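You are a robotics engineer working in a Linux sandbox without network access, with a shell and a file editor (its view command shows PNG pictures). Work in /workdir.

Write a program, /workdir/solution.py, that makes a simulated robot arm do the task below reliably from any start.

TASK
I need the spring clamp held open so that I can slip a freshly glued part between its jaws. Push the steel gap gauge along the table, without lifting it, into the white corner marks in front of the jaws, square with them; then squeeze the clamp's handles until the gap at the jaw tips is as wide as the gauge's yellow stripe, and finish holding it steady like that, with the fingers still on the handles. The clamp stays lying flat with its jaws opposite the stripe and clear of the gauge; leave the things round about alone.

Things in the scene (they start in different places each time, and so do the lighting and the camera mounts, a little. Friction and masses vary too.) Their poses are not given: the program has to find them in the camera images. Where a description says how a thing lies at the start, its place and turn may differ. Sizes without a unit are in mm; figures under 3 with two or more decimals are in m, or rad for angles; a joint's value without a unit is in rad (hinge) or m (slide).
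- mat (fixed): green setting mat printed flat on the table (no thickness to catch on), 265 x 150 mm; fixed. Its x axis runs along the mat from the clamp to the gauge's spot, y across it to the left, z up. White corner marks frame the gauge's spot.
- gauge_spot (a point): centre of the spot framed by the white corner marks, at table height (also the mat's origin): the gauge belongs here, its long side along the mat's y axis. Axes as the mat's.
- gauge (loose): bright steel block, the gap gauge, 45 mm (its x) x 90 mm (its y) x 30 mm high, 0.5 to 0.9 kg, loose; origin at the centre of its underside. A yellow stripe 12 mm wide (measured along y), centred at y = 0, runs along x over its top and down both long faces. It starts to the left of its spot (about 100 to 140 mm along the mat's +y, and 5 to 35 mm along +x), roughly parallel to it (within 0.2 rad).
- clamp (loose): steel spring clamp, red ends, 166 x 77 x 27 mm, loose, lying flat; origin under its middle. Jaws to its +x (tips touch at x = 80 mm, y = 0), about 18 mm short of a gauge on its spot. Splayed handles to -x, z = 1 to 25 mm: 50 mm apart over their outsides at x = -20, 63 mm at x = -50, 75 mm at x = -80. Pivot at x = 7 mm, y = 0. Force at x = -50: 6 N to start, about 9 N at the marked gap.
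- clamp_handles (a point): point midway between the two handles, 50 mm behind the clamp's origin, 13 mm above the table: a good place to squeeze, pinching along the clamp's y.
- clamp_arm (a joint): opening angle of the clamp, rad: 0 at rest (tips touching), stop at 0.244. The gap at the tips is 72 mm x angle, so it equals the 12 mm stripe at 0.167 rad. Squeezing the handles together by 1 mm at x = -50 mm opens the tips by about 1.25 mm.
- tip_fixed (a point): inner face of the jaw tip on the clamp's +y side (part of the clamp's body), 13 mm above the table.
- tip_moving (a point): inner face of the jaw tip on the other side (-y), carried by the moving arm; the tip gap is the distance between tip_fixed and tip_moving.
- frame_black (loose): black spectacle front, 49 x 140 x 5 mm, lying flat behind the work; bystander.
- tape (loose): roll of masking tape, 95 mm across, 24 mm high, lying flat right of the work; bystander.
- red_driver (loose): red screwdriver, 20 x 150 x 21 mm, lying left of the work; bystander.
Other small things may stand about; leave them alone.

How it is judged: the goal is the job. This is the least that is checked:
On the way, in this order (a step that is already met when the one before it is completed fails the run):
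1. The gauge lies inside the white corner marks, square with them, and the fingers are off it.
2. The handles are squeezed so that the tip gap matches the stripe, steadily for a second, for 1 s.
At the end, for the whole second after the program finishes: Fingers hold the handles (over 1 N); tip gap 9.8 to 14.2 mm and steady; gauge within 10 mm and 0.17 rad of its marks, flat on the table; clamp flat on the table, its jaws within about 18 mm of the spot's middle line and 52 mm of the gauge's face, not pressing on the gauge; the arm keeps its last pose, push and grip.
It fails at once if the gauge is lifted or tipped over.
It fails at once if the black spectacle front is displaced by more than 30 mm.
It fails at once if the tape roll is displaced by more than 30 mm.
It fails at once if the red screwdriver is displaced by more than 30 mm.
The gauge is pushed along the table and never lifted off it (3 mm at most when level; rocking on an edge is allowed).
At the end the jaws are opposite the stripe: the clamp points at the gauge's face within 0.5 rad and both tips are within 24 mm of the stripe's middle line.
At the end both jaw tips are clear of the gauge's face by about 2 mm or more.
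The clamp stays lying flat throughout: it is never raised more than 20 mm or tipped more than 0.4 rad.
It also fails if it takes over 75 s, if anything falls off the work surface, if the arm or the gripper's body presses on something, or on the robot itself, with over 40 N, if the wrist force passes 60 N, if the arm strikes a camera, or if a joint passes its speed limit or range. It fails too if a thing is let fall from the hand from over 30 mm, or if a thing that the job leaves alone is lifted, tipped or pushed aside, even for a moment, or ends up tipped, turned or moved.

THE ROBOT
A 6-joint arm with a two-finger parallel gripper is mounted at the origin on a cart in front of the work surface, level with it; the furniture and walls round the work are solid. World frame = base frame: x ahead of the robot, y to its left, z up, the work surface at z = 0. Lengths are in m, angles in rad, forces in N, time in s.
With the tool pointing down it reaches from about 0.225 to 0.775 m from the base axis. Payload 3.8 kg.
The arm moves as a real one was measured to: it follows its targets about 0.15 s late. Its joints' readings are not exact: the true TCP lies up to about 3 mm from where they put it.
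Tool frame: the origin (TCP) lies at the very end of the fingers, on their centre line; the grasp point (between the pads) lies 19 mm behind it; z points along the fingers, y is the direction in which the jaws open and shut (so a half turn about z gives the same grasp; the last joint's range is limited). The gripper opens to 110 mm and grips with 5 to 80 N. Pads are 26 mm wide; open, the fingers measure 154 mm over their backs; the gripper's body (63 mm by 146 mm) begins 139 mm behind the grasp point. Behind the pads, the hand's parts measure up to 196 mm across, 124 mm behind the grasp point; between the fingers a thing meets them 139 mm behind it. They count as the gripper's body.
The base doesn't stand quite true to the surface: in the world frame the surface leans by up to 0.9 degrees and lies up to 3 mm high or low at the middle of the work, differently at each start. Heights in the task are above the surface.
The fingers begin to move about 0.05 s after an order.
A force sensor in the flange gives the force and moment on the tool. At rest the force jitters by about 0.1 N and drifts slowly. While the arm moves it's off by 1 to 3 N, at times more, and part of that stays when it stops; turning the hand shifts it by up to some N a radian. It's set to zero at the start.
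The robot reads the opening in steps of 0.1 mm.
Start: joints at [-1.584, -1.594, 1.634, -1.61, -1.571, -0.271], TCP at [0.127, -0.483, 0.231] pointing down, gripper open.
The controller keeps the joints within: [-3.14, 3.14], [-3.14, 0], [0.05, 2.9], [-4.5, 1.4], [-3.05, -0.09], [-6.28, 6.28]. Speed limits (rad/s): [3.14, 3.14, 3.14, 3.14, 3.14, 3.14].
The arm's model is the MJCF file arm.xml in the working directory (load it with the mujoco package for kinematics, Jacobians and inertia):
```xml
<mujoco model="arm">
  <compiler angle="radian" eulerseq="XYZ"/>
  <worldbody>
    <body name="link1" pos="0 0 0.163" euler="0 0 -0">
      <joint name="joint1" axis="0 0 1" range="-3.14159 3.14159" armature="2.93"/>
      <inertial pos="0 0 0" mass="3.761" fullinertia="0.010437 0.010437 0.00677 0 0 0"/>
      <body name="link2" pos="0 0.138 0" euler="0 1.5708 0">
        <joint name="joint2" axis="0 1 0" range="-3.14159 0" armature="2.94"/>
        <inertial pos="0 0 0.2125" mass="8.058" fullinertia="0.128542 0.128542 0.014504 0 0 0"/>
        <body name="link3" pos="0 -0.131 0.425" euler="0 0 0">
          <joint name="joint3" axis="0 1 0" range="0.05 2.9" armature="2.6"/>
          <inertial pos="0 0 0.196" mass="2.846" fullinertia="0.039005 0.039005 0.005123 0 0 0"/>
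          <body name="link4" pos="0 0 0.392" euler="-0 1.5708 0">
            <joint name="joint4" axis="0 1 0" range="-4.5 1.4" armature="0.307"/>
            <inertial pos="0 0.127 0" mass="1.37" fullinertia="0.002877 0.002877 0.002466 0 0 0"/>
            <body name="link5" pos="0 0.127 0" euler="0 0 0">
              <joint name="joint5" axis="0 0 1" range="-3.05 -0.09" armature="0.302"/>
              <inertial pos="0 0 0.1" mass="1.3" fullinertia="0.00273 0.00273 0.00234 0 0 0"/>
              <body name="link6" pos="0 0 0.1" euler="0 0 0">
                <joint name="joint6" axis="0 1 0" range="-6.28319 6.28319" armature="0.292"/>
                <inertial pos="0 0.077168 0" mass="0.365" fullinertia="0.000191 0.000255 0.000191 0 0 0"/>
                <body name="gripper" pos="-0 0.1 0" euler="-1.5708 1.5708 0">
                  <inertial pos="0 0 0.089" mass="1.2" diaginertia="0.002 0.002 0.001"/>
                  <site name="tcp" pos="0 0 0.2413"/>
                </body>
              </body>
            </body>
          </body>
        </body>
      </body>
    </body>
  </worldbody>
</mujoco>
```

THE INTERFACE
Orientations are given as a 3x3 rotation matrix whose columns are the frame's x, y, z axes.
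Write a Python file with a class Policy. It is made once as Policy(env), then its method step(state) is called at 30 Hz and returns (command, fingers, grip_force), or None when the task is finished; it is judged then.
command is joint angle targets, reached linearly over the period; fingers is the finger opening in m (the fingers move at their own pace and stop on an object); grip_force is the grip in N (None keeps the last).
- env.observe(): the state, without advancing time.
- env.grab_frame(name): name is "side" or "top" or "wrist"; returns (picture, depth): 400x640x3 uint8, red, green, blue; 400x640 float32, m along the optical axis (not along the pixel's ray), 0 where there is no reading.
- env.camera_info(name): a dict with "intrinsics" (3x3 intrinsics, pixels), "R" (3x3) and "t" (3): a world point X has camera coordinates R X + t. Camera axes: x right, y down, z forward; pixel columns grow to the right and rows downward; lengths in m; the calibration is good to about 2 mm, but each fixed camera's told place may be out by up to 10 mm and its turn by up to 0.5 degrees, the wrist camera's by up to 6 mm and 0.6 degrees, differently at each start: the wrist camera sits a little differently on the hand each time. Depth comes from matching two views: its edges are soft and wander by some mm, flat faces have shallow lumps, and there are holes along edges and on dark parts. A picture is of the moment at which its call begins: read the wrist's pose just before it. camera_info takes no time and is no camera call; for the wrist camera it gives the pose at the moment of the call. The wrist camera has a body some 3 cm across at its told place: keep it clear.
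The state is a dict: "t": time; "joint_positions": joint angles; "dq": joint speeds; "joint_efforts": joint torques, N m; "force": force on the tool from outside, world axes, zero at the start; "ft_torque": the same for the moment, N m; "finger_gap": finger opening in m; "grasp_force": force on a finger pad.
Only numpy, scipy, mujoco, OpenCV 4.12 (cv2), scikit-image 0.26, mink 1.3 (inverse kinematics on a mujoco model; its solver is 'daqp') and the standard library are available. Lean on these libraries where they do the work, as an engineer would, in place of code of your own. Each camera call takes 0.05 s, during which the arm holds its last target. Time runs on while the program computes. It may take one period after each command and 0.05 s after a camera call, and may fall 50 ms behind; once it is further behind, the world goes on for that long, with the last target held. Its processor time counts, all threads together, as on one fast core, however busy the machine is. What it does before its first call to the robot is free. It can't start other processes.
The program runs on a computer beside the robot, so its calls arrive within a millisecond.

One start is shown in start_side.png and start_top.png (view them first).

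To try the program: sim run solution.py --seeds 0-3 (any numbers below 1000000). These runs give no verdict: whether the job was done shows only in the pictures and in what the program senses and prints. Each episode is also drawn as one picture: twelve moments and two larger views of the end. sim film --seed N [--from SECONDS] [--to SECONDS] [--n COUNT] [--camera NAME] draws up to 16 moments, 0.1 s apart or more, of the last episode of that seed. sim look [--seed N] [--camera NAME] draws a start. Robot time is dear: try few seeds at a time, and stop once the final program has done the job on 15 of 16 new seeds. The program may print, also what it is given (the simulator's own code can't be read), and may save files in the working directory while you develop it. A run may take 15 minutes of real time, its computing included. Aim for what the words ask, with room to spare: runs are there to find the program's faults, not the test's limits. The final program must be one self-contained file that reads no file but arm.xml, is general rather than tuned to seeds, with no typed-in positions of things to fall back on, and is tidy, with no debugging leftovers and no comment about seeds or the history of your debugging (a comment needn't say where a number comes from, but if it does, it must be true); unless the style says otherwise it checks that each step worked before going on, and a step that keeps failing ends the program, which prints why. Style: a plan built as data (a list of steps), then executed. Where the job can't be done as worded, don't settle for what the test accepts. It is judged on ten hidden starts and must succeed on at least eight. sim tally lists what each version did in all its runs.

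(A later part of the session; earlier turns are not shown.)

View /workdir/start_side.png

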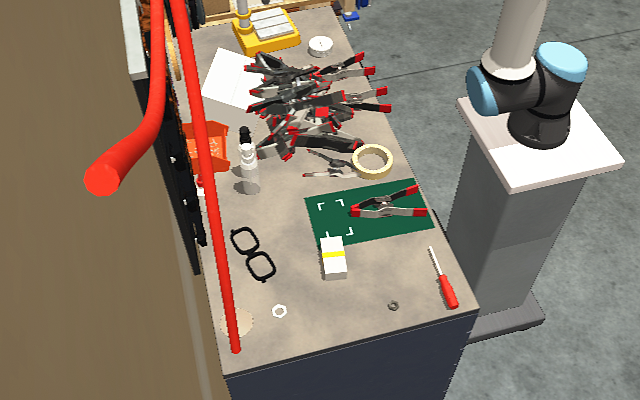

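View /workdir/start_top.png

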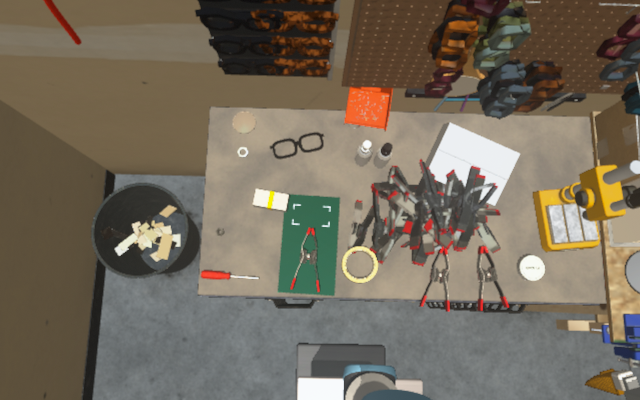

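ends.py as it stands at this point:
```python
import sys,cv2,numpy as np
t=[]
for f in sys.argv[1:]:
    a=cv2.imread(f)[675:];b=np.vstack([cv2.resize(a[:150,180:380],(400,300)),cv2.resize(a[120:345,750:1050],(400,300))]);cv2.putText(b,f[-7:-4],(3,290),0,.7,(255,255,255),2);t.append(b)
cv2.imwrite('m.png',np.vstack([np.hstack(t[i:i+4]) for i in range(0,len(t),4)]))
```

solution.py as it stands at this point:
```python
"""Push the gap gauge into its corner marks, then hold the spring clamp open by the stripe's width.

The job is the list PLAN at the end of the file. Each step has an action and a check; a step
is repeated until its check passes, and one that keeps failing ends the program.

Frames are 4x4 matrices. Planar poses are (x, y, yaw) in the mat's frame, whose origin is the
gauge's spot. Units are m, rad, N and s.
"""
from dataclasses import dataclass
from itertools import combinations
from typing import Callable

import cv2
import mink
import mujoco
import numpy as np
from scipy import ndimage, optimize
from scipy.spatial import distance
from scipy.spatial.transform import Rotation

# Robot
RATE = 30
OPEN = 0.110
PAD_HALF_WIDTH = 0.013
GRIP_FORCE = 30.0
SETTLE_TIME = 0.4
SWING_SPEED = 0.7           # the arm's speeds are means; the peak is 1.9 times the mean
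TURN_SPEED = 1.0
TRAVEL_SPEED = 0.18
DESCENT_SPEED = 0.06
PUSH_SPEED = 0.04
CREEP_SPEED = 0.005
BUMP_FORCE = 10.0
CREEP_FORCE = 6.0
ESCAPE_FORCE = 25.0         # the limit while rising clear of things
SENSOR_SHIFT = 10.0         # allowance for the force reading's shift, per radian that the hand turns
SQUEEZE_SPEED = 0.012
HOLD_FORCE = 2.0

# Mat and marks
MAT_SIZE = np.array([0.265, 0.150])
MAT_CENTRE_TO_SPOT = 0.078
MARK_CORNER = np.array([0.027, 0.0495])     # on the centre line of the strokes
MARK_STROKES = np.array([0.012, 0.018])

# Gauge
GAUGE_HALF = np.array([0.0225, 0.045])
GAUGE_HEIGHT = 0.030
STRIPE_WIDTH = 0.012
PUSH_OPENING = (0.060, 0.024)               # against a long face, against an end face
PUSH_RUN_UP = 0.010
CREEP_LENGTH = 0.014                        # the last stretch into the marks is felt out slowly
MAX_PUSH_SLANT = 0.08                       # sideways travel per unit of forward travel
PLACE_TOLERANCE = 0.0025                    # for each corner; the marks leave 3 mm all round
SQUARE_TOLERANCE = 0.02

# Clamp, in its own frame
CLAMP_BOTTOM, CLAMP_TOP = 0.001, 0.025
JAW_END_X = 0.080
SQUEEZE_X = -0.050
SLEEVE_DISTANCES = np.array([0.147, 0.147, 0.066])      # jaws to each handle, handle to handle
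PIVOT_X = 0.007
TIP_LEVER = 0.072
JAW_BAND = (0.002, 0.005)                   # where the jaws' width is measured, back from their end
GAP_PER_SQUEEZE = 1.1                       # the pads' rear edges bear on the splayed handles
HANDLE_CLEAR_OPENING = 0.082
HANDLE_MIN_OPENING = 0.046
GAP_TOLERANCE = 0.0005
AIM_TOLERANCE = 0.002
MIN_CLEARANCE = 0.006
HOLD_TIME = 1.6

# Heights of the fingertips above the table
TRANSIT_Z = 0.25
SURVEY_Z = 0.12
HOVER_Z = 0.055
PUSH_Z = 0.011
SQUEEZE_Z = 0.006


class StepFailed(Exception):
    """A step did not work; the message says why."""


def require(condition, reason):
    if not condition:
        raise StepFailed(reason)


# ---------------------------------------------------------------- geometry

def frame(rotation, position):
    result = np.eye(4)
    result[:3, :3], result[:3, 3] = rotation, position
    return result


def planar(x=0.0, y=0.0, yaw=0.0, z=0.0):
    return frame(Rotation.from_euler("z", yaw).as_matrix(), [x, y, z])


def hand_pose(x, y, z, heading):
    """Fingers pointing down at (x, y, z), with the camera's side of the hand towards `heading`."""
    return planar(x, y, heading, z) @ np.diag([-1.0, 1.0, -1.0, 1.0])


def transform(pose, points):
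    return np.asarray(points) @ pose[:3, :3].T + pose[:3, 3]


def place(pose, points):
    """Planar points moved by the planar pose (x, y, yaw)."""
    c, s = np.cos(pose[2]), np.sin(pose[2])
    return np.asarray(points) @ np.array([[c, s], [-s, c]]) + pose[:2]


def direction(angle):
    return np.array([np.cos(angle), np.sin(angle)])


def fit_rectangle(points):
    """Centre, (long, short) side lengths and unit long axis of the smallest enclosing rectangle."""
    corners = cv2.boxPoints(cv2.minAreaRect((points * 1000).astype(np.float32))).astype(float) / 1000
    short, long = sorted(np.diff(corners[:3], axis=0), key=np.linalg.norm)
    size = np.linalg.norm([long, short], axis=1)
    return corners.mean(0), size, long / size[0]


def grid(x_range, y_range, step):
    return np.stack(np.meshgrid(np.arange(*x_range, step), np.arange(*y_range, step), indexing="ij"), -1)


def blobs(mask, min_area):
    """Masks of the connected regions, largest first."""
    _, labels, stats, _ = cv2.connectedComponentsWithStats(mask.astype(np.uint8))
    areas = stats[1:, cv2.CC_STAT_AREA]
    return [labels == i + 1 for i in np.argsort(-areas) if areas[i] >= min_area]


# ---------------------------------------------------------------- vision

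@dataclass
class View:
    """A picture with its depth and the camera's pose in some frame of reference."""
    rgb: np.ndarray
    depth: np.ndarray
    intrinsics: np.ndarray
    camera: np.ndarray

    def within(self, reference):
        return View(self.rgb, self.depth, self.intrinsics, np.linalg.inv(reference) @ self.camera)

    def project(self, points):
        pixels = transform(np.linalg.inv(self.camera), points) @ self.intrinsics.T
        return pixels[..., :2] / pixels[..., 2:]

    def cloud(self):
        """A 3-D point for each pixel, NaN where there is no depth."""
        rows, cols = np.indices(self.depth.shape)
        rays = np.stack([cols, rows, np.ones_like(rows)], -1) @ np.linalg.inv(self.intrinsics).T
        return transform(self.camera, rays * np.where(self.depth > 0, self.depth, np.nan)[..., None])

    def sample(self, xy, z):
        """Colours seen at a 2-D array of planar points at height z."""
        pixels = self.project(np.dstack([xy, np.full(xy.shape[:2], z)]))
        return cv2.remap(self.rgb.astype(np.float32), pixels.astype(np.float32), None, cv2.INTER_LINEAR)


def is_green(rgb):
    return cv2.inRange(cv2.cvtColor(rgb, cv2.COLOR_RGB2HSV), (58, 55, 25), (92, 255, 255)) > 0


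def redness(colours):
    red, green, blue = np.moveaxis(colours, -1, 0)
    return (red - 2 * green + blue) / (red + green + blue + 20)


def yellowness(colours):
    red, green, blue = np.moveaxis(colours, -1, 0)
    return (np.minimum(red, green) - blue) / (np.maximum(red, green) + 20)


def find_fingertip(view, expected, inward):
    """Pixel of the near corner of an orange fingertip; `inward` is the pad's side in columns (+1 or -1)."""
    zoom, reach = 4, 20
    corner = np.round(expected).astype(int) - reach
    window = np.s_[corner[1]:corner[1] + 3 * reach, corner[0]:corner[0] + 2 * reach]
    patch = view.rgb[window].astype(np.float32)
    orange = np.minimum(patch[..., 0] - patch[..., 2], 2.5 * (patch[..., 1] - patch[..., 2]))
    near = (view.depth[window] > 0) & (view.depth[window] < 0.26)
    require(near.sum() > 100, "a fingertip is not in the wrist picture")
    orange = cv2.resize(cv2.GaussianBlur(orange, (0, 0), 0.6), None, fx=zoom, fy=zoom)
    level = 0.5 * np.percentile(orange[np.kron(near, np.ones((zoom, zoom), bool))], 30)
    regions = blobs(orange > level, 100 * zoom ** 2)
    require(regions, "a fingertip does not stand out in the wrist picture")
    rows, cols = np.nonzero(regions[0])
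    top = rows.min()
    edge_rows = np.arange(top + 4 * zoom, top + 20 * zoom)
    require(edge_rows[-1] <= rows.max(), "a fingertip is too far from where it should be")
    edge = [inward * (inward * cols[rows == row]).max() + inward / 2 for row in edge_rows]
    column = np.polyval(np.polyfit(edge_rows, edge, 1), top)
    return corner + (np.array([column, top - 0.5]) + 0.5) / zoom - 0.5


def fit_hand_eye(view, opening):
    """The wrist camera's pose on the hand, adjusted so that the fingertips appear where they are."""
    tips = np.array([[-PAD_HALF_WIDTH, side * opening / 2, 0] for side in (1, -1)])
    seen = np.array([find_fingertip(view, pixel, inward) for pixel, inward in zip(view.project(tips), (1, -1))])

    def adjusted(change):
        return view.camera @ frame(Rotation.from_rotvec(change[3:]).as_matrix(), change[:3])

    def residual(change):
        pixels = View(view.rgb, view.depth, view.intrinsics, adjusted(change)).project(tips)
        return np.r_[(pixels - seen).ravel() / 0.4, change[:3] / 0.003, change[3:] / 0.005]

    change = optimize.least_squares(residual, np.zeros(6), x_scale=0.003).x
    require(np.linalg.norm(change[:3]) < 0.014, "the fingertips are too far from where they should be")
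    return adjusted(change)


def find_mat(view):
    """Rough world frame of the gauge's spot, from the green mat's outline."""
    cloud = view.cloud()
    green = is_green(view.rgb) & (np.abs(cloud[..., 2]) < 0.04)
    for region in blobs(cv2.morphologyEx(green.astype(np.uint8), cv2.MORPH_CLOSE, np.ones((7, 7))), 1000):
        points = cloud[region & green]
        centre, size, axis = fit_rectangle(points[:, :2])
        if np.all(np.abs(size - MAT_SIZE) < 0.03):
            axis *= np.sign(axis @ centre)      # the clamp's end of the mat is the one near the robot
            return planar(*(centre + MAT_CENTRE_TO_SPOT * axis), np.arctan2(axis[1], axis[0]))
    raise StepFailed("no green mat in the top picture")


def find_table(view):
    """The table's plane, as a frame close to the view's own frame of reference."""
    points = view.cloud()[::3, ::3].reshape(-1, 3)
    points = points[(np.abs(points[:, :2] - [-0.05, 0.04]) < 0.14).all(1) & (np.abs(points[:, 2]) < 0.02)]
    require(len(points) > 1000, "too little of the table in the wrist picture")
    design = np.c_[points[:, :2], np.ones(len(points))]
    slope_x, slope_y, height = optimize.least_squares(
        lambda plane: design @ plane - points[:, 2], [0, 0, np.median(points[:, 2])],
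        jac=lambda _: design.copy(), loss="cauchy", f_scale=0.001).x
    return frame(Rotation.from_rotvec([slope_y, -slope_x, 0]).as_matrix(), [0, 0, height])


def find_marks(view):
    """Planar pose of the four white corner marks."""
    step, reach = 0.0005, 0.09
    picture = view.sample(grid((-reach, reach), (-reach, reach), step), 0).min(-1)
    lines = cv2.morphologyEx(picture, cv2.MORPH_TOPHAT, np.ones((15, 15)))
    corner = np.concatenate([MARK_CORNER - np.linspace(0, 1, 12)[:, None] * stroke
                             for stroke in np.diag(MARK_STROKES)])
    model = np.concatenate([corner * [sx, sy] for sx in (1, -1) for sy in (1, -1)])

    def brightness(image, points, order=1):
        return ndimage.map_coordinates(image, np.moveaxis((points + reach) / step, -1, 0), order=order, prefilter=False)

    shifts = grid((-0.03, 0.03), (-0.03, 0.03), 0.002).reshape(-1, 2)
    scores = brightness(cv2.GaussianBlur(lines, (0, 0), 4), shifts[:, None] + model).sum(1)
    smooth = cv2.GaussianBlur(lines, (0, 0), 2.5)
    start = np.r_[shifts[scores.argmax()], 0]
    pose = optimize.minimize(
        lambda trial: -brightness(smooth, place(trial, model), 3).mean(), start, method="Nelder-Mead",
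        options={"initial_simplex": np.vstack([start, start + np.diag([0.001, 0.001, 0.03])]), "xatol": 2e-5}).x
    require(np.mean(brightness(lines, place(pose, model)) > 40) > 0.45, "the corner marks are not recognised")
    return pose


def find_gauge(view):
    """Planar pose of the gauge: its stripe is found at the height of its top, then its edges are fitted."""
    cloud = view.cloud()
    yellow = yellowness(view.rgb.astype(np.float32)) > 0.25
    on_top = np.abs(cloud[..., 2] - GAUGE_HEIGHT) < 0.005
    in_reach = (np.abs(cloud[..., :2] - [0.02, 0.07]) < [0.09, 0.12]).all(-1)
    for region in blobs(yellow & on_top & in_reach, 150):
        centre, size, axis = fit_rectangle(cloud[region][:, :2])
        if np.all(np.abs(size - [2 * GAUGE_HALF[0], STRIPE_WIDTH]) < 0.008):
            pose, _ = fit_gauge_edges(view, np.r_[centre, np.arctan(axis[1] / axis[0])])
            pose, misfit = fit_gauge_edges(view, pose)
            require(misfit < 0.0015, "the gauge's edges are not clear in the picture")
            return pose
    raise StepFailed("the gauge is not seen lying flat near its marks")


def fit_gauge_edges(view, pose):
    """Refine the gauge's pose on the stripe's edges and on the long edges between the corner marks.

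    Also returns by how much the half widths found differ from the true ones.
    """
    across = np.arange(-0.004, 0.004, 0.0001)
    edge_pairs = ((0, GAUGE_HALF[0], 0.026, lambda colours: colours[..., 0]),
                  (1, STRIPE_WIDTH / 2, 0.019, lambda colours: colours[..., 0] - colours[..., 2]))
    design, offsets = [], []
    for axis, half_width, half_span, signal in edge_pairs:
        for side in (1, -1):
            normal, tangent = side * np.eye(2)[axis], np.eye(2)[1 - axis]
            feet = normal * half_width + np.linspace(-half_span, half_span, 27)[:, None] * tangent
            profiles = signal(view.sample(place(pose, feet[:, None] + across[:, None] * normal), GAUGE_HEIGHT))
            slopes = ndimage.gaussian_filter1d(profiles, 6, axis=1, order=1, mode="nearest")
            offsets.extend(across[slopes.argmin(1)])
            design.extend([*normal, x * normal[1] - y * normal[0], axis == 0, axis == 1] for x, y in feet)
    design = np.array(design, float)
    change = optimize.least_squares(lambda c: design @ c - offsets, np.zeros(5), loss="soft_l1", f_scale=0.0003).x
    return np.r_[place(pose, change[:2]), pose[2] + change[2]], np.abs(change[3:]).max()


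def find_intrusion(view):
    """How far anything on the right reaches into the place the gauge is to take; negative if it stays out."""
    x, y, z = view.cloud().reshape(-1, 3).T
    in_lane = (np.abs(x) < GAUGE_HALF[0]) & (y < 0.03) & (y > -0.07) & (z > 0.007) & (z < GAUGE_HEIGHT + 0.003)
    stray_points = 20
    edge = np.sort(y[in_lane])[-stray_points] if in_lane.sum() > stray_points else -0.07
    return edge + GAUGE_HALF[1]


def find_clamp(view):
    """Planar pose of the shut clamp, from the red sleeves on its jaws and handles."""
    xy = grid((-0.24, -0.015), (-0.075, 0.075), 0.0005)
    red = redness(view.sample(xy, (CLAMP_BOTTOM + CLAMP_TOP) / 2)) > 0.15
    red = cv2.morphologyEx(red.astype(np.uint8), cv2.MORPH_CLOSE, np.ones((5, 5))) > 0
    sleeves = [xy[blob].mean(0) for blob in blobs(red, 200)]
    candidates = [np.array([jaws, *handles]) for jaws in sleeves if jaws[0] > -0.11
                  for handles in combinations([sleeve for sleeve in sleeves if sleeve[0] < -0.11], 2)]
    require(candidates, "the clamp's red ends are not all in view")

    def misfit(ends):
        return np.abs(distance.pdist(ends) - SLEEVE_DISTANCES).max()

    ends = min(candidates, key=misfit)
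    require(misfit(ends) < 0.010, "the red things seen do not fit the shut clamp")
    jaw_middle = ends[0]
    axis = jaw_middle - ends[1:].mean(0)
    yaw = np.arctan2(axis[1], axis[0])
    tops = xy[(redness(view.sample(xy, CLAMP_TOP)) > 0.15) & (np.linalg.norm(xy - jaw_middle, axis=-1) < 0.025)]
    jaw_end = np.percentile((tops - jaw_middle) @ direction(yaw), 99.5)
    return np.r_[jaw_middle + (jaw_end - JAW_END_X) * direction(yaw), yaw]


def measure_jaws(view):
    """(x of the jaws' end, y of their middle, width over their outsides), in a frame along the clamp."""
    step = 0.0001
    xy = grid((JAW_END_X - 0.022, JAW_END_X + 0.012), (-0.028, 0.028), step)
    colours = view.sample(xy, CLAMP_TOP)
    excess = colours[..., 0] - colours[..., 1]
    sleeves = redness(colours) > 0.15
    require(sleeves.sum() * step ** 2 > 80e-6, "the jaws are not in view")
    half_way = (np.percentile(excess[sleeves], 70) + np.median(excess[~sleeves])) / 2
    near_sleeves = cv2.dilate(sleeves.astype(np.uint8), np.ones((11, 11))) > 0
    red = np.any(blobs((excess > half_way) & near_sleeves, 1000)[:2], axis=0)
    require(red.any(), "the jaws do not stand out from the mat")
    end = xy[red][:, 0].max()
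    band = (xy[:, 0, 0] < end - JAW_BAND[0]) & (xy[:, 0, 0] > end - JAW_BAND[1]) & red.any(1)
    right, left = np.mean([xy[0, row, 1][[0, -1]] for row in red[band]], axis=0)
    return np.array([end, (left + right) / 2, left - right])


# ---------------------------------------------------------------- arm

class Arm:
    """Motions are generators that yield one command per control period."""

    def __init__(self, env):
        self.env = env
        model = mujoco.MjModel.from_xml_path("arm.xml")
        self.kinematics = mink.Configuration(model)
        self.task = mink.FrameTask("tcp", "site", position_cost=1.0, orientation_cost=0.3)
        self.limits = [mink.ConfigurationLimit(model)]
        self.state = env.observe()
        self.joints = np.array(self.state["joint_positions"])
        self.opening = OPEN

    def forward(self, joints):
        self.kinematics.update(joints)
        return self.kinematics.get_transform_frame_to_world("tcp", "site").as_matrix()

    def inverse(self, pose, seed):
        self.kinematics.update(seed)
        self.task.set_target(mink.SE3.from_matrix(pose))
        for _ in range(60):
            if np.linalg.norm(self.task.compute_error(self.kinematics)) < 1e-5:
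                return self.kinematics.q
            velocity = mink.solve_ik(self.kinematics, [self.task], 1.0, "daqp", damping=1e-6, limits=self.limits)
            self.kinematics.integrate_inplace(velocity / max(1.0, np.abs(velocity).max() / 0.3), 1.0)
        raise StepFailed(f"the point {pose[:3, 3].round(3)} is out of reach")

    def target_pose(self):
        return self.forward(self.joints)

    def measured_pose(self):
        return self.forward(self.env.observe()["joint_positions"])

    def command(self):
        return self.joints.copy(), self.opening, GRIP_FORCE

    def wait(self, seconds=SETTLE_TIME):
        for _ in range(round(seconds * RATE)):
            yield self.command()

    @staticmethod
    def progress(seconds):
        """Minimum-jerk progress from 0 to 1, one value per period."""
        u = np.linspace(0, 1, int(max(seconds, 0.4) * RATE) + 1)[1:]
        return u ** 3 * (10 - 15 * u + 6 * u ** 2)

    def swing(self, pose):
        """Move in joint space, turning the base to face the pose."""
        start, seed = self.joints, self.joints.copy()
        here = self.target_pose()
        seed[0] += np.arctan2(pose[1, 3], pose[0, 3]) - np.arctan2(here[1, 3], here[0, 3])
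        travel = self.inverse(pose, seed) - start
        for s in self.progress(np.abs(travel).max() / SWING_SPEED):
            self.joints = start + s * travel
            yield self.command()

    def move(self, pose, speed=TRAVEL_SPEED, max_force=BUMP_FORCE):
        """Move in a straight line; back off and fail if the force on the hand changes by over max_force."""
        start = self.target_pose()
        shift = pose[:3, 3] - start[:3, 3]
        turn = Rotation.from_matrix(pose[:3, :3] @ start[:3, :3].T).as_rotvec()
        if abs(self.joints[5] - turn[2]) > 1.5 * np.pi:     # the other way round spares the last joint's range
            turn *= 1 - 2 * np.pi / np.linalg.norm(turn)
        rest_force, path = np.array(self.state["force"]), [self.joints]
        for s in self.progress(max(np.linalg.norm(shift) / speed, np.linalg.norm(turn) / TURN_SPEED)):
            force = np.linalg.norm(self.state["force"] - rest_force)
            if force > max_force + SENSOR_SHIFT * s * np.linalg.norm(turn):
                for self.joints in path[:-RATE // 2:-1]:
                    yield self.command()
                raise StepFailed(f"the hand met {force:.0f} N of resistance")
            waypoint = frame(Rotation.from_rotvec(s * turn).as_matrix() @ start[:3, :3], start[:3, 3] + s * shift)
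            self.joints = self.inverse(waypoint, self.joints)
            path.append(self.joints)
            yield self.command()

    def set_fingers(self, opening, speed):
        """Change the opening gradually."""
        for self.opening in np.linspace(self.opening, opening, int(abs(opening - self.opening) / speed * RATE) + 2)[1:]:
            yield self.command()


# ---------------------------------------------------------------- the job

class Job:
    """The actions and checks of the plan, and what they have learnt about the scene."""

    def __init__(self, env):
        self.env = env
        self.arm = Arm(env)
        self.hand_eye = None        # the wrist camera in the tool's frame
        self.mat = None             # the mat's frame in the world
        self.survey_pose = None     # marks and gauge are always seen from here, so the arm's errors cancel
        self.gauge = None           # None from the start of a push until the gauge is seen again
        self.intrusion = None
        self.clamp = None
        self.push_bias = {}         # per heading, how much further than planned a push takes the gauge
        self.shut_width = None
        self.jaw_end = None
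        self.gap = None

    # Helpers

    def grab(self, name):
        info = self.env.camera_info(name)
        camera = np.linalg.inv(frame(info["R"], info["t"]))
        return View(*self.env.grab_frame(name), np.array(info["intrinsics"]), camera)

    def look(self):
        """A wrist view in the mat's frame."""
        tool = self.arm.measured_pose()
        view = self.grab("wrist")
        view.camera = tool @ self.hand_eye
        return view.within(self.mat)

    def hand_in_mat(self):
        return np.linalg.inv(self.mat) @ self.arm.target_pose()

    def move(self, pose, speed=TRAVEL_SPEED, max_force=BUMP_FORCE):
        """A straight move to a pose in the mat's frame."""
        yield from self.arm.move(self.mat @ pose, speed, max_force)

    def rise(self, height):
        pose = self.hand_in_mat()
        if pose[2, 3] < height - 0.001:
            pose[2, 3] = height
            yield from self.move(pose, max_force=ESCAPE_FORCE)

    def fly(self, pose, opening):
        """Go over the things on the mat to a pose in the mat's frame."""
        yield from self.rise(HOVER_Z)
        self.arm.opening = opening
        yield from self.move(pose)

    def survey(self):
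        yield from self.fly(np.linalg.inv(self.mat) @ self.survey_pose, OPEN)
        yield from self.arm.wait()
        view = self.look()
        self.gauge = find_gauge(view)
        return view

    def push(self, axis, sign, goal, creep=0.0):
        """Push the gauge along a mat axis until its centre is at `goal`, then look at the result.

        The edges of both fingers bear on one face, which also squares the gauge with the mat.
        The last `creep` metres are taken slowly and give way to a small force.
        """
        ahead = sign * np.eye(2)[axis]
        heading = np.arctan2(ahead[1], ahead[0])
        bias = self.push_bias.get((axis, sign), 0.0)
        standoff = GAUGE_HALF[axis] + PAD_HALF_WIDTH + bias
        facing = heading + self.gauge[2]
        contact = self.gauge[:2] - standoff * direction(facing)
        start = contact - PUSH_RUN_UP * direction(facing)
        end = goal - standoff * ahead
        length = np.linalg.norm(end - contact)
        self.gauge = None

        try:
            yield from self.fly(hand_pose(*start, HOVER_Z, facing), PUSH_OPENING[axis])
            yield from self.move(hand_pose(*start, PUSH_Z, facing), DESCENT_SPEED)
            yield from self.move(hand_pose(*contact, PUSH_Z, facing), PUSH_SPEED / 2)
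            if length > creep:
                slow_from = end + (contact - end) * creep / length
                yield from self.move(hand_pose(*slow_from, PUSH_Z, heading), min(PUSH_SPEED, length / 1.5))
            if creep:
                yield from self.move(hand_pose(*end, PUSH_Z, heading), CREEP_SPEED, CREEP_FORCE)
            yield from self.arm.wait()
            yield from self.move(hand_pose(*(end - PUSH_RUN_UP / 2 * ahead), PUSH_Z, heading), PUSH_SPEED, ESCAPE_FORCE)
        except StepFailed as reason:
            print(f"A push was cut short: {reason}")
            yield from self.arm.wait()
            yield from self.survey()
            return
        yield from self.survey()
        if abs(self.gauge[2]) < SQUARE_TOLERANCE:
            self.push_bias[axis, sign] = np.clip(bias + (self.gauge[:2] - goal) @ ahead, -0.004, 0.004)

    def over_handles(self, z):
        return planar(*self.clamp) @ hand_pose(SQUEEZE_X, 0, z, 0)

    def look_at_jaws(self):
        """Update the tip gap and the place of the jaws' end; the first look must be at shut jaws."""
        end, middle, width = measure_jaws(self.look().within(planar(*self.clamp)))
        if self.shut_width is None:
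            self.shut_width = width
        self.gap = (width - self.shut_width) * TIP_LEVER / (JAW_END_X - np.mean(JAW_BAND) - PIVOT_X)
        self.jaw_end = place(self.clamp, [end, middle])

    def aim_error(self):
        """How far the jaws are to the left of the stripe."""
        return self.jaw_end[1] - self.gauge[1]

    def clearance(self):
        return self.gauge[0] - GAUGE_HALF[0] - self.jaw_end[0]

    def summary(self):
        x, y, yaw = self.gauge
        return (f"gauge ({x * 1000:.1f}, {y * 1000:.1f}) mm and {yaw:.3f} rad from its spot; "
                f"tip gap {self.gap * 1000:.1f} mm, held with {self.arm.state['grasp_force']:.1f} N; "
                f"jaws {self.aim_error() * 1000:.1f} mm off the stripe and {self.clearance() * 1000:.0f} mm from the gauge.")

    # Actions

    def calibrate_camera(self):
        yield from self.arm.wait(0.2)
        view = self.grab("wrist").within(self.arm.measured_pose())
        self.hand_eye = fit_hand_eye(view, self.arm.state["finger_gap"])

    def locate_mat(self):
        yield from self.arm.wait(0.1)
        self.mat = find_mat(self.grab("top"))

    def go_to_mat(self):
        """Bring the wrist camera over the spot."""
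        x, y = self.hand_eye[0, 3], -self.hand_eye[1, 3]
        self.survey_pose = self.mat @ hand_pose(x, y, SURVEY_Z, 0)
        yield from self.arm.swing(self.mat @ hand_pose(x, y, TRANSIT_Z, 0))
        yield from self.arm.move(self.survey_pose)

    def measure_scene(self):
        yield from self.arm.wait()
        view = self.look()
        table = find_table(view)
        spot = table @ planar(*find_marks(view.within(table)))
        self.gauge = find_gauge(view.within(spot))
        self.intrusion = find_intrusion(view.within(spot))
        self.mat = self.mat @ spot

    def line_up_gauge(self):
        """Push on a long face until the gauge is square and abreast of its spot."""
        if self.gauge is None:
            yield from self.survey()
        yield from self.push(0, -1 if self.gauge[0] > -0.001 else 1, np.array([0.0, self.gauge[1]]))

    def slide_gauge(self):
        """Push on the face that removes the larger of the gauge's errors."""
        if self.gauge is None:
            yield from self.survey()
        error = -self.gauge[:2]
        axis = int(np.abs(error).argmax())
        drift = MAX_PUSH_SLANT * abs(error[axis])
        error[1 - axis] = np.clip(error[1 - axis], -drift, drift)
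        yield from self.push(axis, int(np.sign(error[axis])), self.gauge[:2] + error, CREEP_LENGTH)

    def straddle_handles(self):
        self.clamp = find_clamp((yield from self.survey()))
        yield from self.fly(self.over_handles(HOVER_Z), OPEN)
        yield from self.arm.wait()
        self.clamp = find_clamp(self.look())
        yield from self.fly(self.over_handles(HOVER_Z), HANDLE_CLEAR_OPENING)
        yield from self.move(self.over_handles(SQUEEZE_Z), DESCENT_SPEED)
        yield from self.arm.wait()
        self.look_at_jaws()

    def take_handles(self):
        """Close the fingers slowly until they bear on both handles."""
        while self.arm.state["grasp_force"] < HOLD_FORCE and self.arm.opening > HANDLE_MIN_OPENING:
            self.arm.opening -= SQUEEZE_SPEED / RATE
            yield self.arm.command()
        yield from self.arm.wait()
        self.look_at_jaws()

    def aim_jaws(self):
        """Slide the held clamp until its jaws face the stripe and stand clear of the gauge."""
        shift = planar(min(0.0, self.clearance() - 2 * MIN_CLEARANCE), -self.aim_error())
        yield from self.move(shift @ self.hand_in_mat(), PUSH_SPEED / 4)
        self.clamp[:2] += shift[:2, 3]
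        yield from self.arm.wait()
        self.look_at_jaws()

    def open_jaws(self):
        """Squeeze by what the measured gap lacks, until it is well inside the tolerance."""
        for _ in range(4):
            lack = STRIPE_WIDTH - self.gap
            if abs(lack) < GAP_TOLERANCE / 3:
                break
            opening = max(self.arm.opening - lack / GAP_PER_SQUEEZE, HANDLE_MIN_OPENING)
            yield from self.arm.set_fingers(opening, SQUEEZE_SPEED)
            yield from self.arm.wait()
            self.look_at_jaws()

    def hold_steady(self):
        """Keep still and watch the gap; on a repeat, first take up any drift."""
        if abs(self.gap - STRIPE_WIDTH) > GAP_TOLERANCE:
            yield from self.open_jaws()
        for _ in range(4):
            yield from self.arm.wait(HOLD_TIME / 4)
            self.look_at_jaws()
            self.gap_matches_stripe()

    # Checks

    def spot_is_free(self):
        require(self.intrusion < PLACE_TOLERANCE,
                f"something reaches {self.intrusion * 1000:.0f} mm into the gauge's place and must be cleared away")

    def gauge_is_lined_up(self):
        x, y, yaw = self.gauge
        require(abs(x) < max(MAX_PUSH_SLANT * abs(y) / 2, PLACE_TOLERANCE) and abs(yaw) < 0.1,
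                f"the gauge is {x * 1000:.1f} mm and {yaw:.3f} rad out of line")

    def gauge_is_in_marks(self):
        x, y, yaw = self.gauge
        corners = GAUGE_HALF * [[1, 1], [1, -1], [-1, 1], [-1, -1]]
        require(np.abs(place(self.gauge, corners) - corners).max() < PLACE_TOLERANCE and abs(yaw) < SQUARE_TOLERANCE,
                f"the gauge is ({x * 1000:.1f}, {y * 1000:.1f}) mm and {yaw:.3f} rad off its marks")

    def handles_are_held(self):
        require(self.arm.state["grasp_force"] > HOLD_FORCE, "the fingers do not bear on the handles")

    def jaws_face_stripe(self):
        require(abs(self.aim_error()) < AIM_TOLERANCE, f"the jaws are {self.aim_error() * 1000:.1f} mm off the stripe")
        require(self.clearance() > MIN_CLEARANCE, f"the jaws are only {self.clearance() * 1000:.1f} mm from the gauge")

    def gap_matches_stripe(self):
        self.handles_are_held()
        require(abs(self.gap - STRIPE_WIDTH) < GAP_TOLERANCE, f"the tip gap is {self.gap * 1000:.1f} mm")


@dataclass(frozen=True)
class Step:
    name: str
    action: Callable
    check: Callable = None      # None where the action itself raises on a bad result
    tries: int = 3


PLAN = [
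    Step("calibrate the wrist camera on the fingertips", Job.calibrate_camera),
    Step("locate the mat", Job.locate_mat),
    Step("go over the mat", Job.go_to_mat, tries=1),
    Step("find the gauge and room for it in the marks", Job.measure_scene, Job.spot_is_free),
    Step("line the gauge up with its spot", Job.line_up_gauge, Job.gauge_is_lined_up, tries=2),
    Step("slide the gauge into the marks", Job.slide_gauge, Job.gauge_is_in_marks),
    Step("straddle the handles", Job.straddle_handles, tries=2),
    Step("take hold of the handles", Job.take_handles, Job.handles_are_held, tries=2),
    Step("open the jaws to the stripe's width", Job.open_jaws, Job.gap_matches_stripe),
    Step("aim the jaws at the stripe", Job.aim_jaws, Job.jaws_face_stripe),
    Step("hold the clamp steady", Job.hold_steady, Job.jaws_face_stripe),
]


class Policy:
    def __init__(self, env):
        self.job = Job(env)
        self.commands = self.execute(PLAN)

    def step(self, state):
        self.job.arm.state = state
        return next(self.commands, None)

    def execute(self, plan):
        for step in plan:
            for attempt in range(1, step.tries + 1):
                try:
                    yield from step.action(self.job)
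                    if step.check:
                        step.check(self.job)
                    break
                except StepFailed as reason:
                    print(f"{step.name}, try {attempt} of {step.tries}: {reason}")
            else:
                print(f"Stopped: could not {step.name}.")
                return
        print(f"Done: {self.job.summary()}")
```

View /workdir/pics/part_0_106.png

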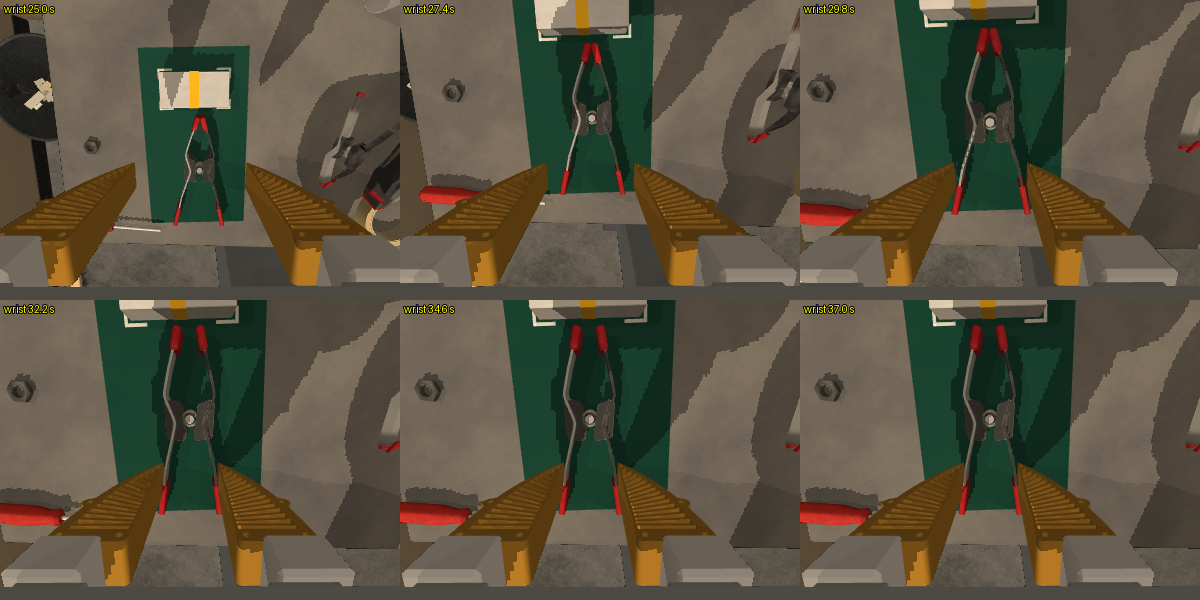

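```bash
cd /workdir; python - <<'E'
import pickle,glob,numpy as np,solution as S
np.set_printoptions(precision=3,suppress=True)
for f in glob.glob('d/r_*'):
    L=pickle.load(open(f,'rb'));v=S.View(**[v for n,v,r in L['v'] if n=='find_gauge'][-1])
    c=v.cloud().reshape(-1,3);w=S.transform(L['mat'],c)
    k=(abs(w[:,0]-.5)<.05)&(abs(w[:,1]-.405)<.035)&(c[:,2]>.005)&(c[:,2]<.02)
    if k.sum():print(np.median(w[k],0)[:2],np.median(c[k],0)[:2],np.percentile(c[k,2],[50,90]),k.sum(),L['mat'][:2,3],np.arctan2(L['mat'][1,0],L['mat'][0,0]).round(2))
E
```

```text
[0.521 0.379] [-0.019  0.21 ] [0.006 0.007] 156 [0.607 0.187] 0.33
[0.521 0.38 ] [-0.116  0.302] [0.006 0.007] 167 [0.579 0.062] -0.19
[0.518 0.381] [-0.119  0.21 ] [0.006 0.01 ] 160 [0.638 0.172] 0.0
[0.522 0.38 ] [-0.117  0.302] [0.006 0.007] 156 [0.579 0.062] -0.19
[0.516 0.38 ] [-0.173  0.304] [0.006 0.009] 155 [0.644 0.055] -0.14
[0.518 0.381] [-0.082  0.18 ] [0.006 0.007] 121 [0.617 0.209] 0.09
[0.519 0.381] [-0.083  0.167] [0.006 0.008] 164 [0.595 0.21 ] -0.05
[0.52 0.38] [-0.096  0.193] [0.006 0.008] 152 [0.639 0.2  ] 0.12
[0.517 0.381] [-0.142  0.234] [0.006 0.009] 147 [0.624 0.128] -0.15
[0.52 0.38] [-0.094  0.289] [0.006 0.007] 142 [0.637 0.099] 0.08
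[0.522 0.38 ] [-0.091  0.317] [0.006 0.007] 158 [0.606 0.062] -0.02
```

```bash
cd /workdir; sed -i 's/^PUSH_Z = 0.011/PUSH_Z = 0.015              # above small flat things lying beside the gauge/; s/^The job is the list PLAN at the end of the file. Each step has an action and a check; a step/The job is the list PLAN near the end of the file. Each step'"'"'s result is checked; a step/; s/^is repeated until its check passes, and one/is repeated until it passes, and one/' solution.py; head -5 solution.py; sim run solution.py --seeds 200-207 | grep -v printed:
```

```text
"""Push the gap gauge into its corner marks, then hold the spring clamp open by the stripe's width.

The job is the list PLAN near the end of the file. Each step's result is checked; a step
is repeated until it passes, and one that keeps failing ends the program.

seed 200: ran (36.5 s)
  peaks (forces smoothed over 0.04 s; joint_speed as a share of its limit): {'wrist_N': 2.15, 'joint_speed': 0.69}
    Done: gauge (0.8, 0.6) mm and 0.009 rad from its spot; tip gap 12.1 mm, held with 7.8 N; jaws -0.1 mm off the stripe and 15 mm from the gauge.
seed 201: ran (37.33 s)
  peaks (forces smoothed over 0.04 s; joint_speed as a share of its limit): {'wrist_N': 2.05, 'joint_speed': 0.7}
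    Done: gauge (0.1, -0.6) mm and -0.002 rad from its spot; tip gap 12.0 mm, held with 7.7 N; jaws 0.2 mm off the stripe and 13 mm from the gauge.
seed 202: ran (37.15 s, 0.05 s of it while the program computed)
  peaks (forces smoothed over 0.04 s; joint_speed as a share of its limit): {'wrist_N': 2.14, 'joint_speed': 0.72}
    Done: gauge (0.8, -0.4) mm and 0.005 rad from its spot; tip gap 12.0 mm, held with 7.7 N; jaws 0.2 mm off the stripe and 17 mm from the gauge.
seed 203: ran (37.18 s, 0.05 s of it while the program computed)
  peaks (forces smoothed over 0.04 s; joint_speed as a share of its limit): {'wrist_N': 2.13, 'joint_speed': 0.68}
    Done: gauge (-0.2, -0.2) mm and -0.002 rad from its spot; tip gap 12.0 mm, held with 7.8 N; jaws 0.1 mm off the stripe and 16 mm from the gauge.
seed 204: ran (37.3 s, 0.07 s of it while the program computed)
  peaks (forces smoothed over 0.04 s; joint_speed as a share of its limit): {'wrist_N': 2.06, 'joint_speed': 0.68}
    Done: gauge (0.3, -0.0) mm and 0.005 rad from its spot; tip gap 12.0 mm, held with 7.8 N; jaws -0.1 mm off the stripe and 19 mm from the gauge.
seed 205: ran (37.79 s, 0.06 s of it while the program computed)
  peaks (forces smoothed over 0.04 s; joint_speed as a share of its limit): {'wrist_N': 2.05, 'joint_speed': 0.68}
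    Done: gauge (-0.5, -0.4) mm and -0.004 rad from its spot; tip gap 12.0 mm, held with 8.0 N; jaws -0.1 mm off the stripe and 15 mm from the gauge.
seed 206: ran (37.23 s)
  peaks (forces smoothed over 0.04 s; joint_speed as a share of its limit): {'wrist_N': 2.2, 'joint_speed': 0.69}
    Done: gauge (0.4, -0.2) mm and -0.000 rad from its spot; tip gap 12.0 mm, held with 7.8 N; jaws -0.1 mm off the stripe and 12 mm from the gauge.
seed 207: ran (37.32 s, 0.05 s of it while the program computed)
  peaks (forces smoothed over 0.04 s; joint_speed as a share of its limit): {'wrist_N': 2.16, 'joint_speed': 0.7}
    Done: gauge (-0.5, -0.0) mm and -0.002 rad from its spot; tip gap 12.0 mm, held with 7.8 N; jaws -0.1 mm off the stripe and 12 mm from the gauge.
seed 200 drawn, picture: /workdir/pics/film_31_200.png
seed 201 drawn, picture: /workdir/pics/film_31_201.png
seed 202 drawn, picture: /workdir/pics/film_31_202.png
seed 203 drawn, picture: /workdir/pics/film_31_203.png
seed 204 drawn, picture: /workdir/pics/film_31_204.png
seed 205 drawn, picture: /workdir/pics/film_31_205.png
seed 206 drawn, picture: /workdir/pics/film_31_206.png
seed 207 drawn, picture: /workdir/pics/film_31_207.png
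8 run
```

```bash
cd /workdir; sim run solution.py --seeds 208-215 | grep -v -e printed: -e drawn; python ends.py pics/film_*_20[0-7].png; cp m.png m2.png; python ends.py $(ls pics/film_*_20[89].png pics/film_*_21[0-5].png); sim tally
```

View /workdir/m2.png

View /workdir/m.png

```text
seed 208: ran (36.63 s)
  peaks (forces smoothed over 0.04 s; joint_speed as a share of its limit): {'wrist_N': 2.1, 'joint_speed': 0.68}
    Done: gauge (-0.4, -0.4) mm and -0.002 rad from its spot; tip gap 12.1 mm, held with 7.8 N; jaws 0.1 mm off the stripe and 12 mm from the gauge.
seed 209: ran (36.61 s, 0.07 s of it while the program computed)
  peaks (forces smoothed over 0.04 s; joint_speed as a share of its limit): {'wrist_N': 2.15, 'joint_speed': 0.68}
    Done: gauge (0.0, -0.1) mm and 0.000 rad from its spot; tip gap 12.0 mm, held with 7.8 N; jaws 0.1 mm off the stripe and 18 mm from the gauge.
seed 210: ran (36.31 s, 0.06 s of it while the program computed)
  peaks (forces smoothed over 0.04 s; joint_speed as a share of its limit): {'wrist_N': 2.15, 'joint_speed': 0.72}
    Done: gauge (0.4, 0.4) mm and 0.000 rad from its spot; tip gap 11.9 mm, held with 7.9 N; jaws 0.1 mm off the stripe and 19 mm from the gauge.
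seed 211: ran (37.13 s, 0.07 s of it while the program computed)
  peaks (forces smoothed over 0.04 s; joint_speed as a share of its limit): {'wrist_N': 2.09, 'joint_speed': 0.7}
    Done: gauge (-0.4, -0.4) mm and -0.005 rad from its spot; tip gap 12.0 mm, held with 7.7 N; jaws 0.1 mm off the stripe and 16 mm from the gauge.
seed 212: ran (37.0 s)
  peaks (forces smoothed over 0.04 s; joint_speed as a share of its limit): {'wrist_N': 2.08, 'joint_speed': 0.7}
    Done: gauge (0.2, -0.3) mm and -0.003 rad from its spot; tip gap 12.0 mm, held with 7.8 N; jaws -0.1 mm off the stripe and 17 mm from the gauge.
seed 213: ran (36.42 s, 0.05 s of it while the program computed)
  peaks (forces smoothed over 0.04 s; joint_speed as a share of its limit): {'wrist_N': 2.12, 'joint_speed': 0.66}
    Done: gauge (-0.2, 0.2) mm and 0.001 rad from its spot; tip gap 12.0 mm, held with 7.9 N; jaws 0.1 mm off the stripe and 16 mm from the gauge.
seed 214: ran (36.83 s)
  peaks (forces smoothed over 0.04 s; joint_speed as a share of its limit): {'wrist_N': 2.1, 'joint_speed': 0.73}
    Done: gauge (0.1, -0.7) mm and -0.001 rad from its spot; tip gap 11.9 mm, held with 7.8 N; jaws 0.1 mm off the stripe and 14 mm from the gauge.
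seed 215: ran (36.82 s, 0.05 s of it while the program computed)
  peaks (forces smoothed over 0.04 s; joint_speed as a share of its limit): {'wrist_N': 2.02, 'joint_speed': 0.69}
    Done: gauge (0.5, 0.1) mm and 0.001 rad from its spot; tip gap 12.1 mm, held with 7.8 N; jaws -0.1 mm off the stripe and 15 mm from the gauge.
8 run
version 1, probe0.py: 1 runs, on seeds 1; peak wrist force 0 N, highest fall 0 mm, largest shift of a thing to be left alone 0 mm
version 2, probe1.py: 2 runs, on seeds 1,3; peak wrist force 1 N, highest fall 0 mm, largest shift of a thing to be left alone 0 mm
version 3, dev.py: 2 runs, on seeds 0,3; peak wrist force 3 N, highest fall 0 mm, largest shift of a thing to be left alone 0 mm
version 4, dev.py: 3 runs, on seeds 0-2; peak wrist force 29 N, highest fall 0 mm, largest shift of a thing to be left alone 0 mm
version 5, dev.py: 6 runs, on seeds 20-21,24-25,29,32; peak wrist force 23 N, highest fall 0 mm, largest shift of a thing to be left alone 0 mm
version 6, solution.py: 9 runs, on seeds 21,100-107; peak wrist force 11 N, highest fall 0 mm, largest shift of a thing to be left alone 0 mm
version 7, solution.py as it stands: 16 runs, on seeds 200-215; peak wrist force 2 N, highest fall 0 mm, largest shift of a thing to be left alone 0 mm
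```

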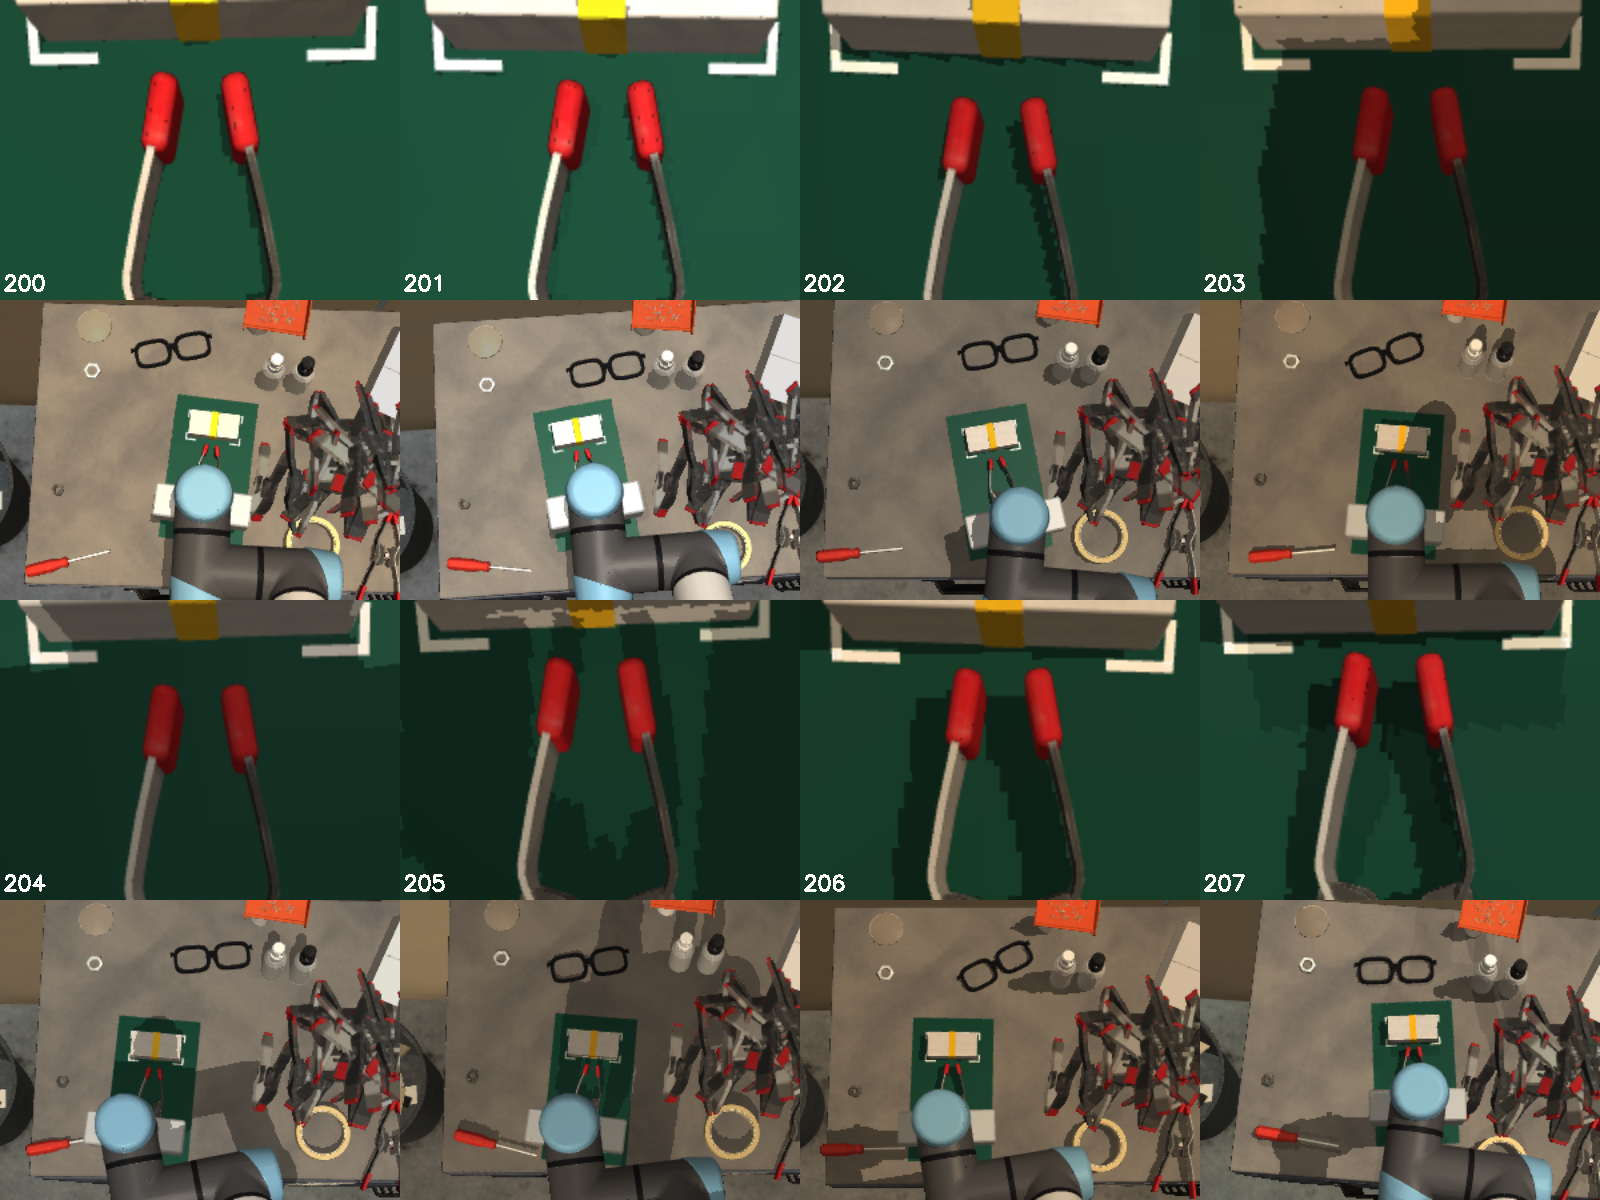

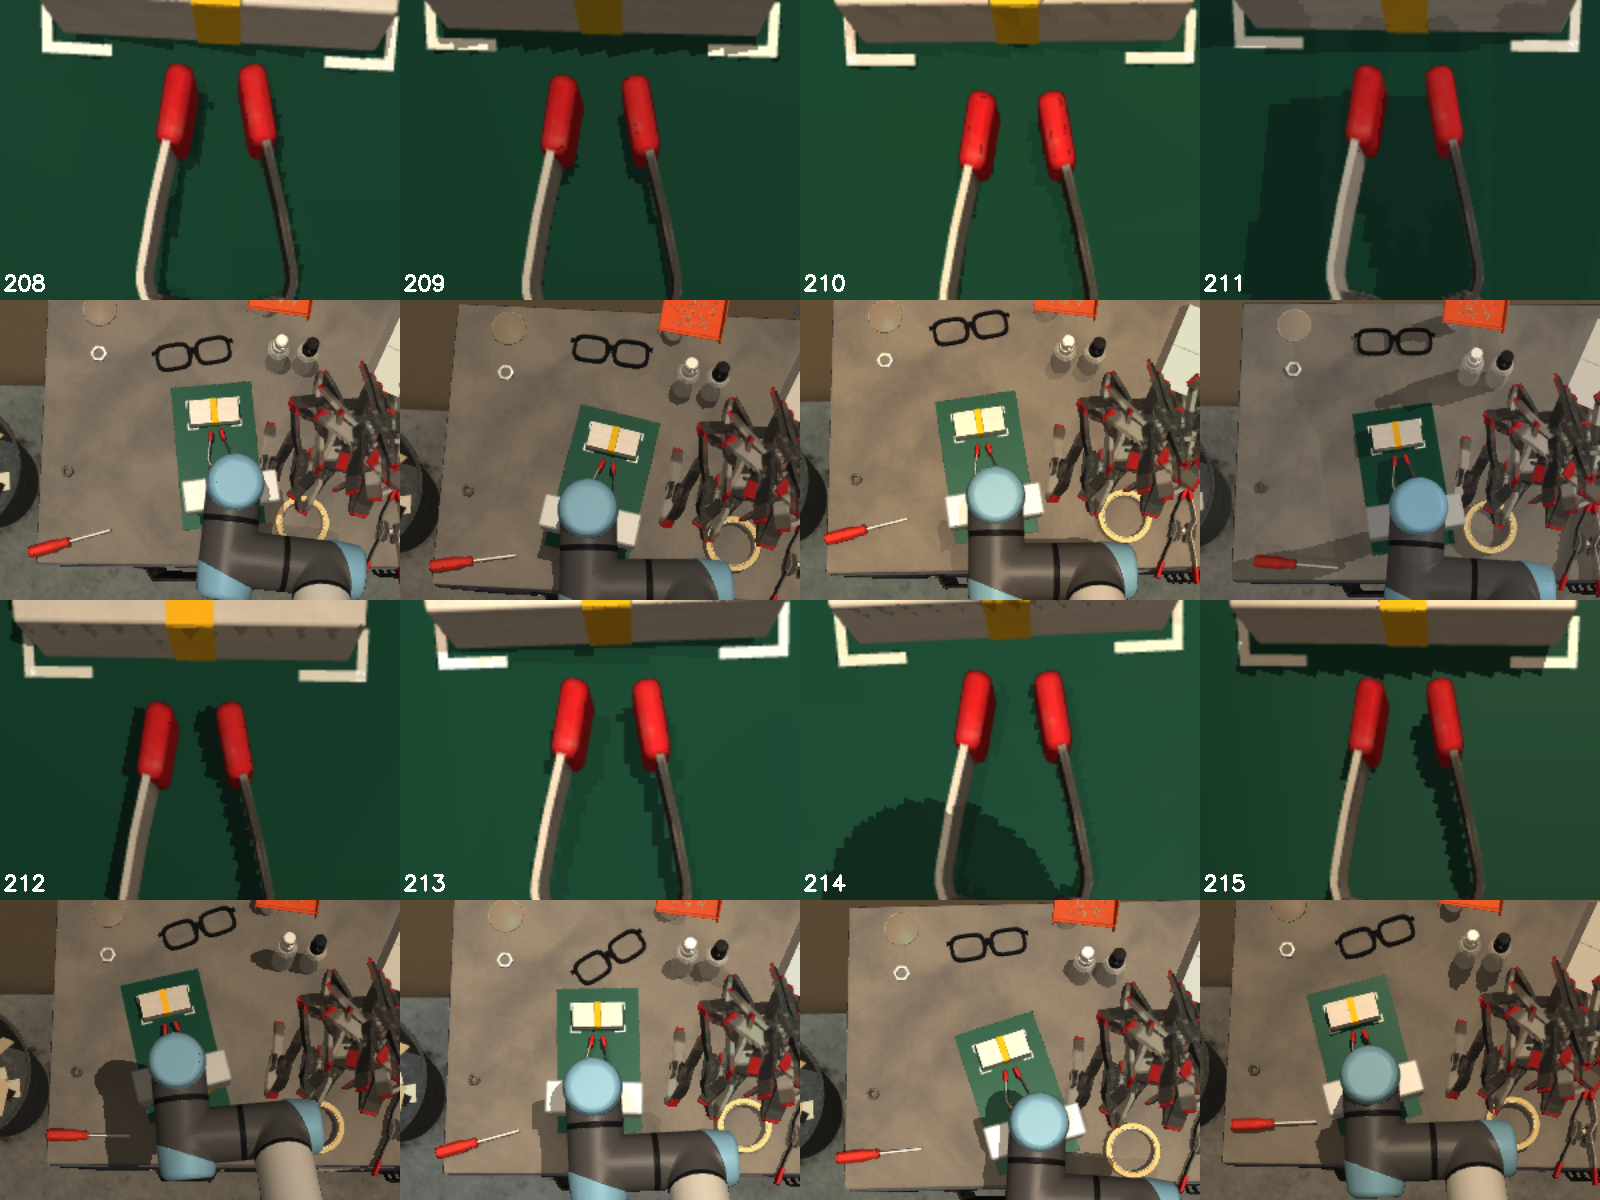

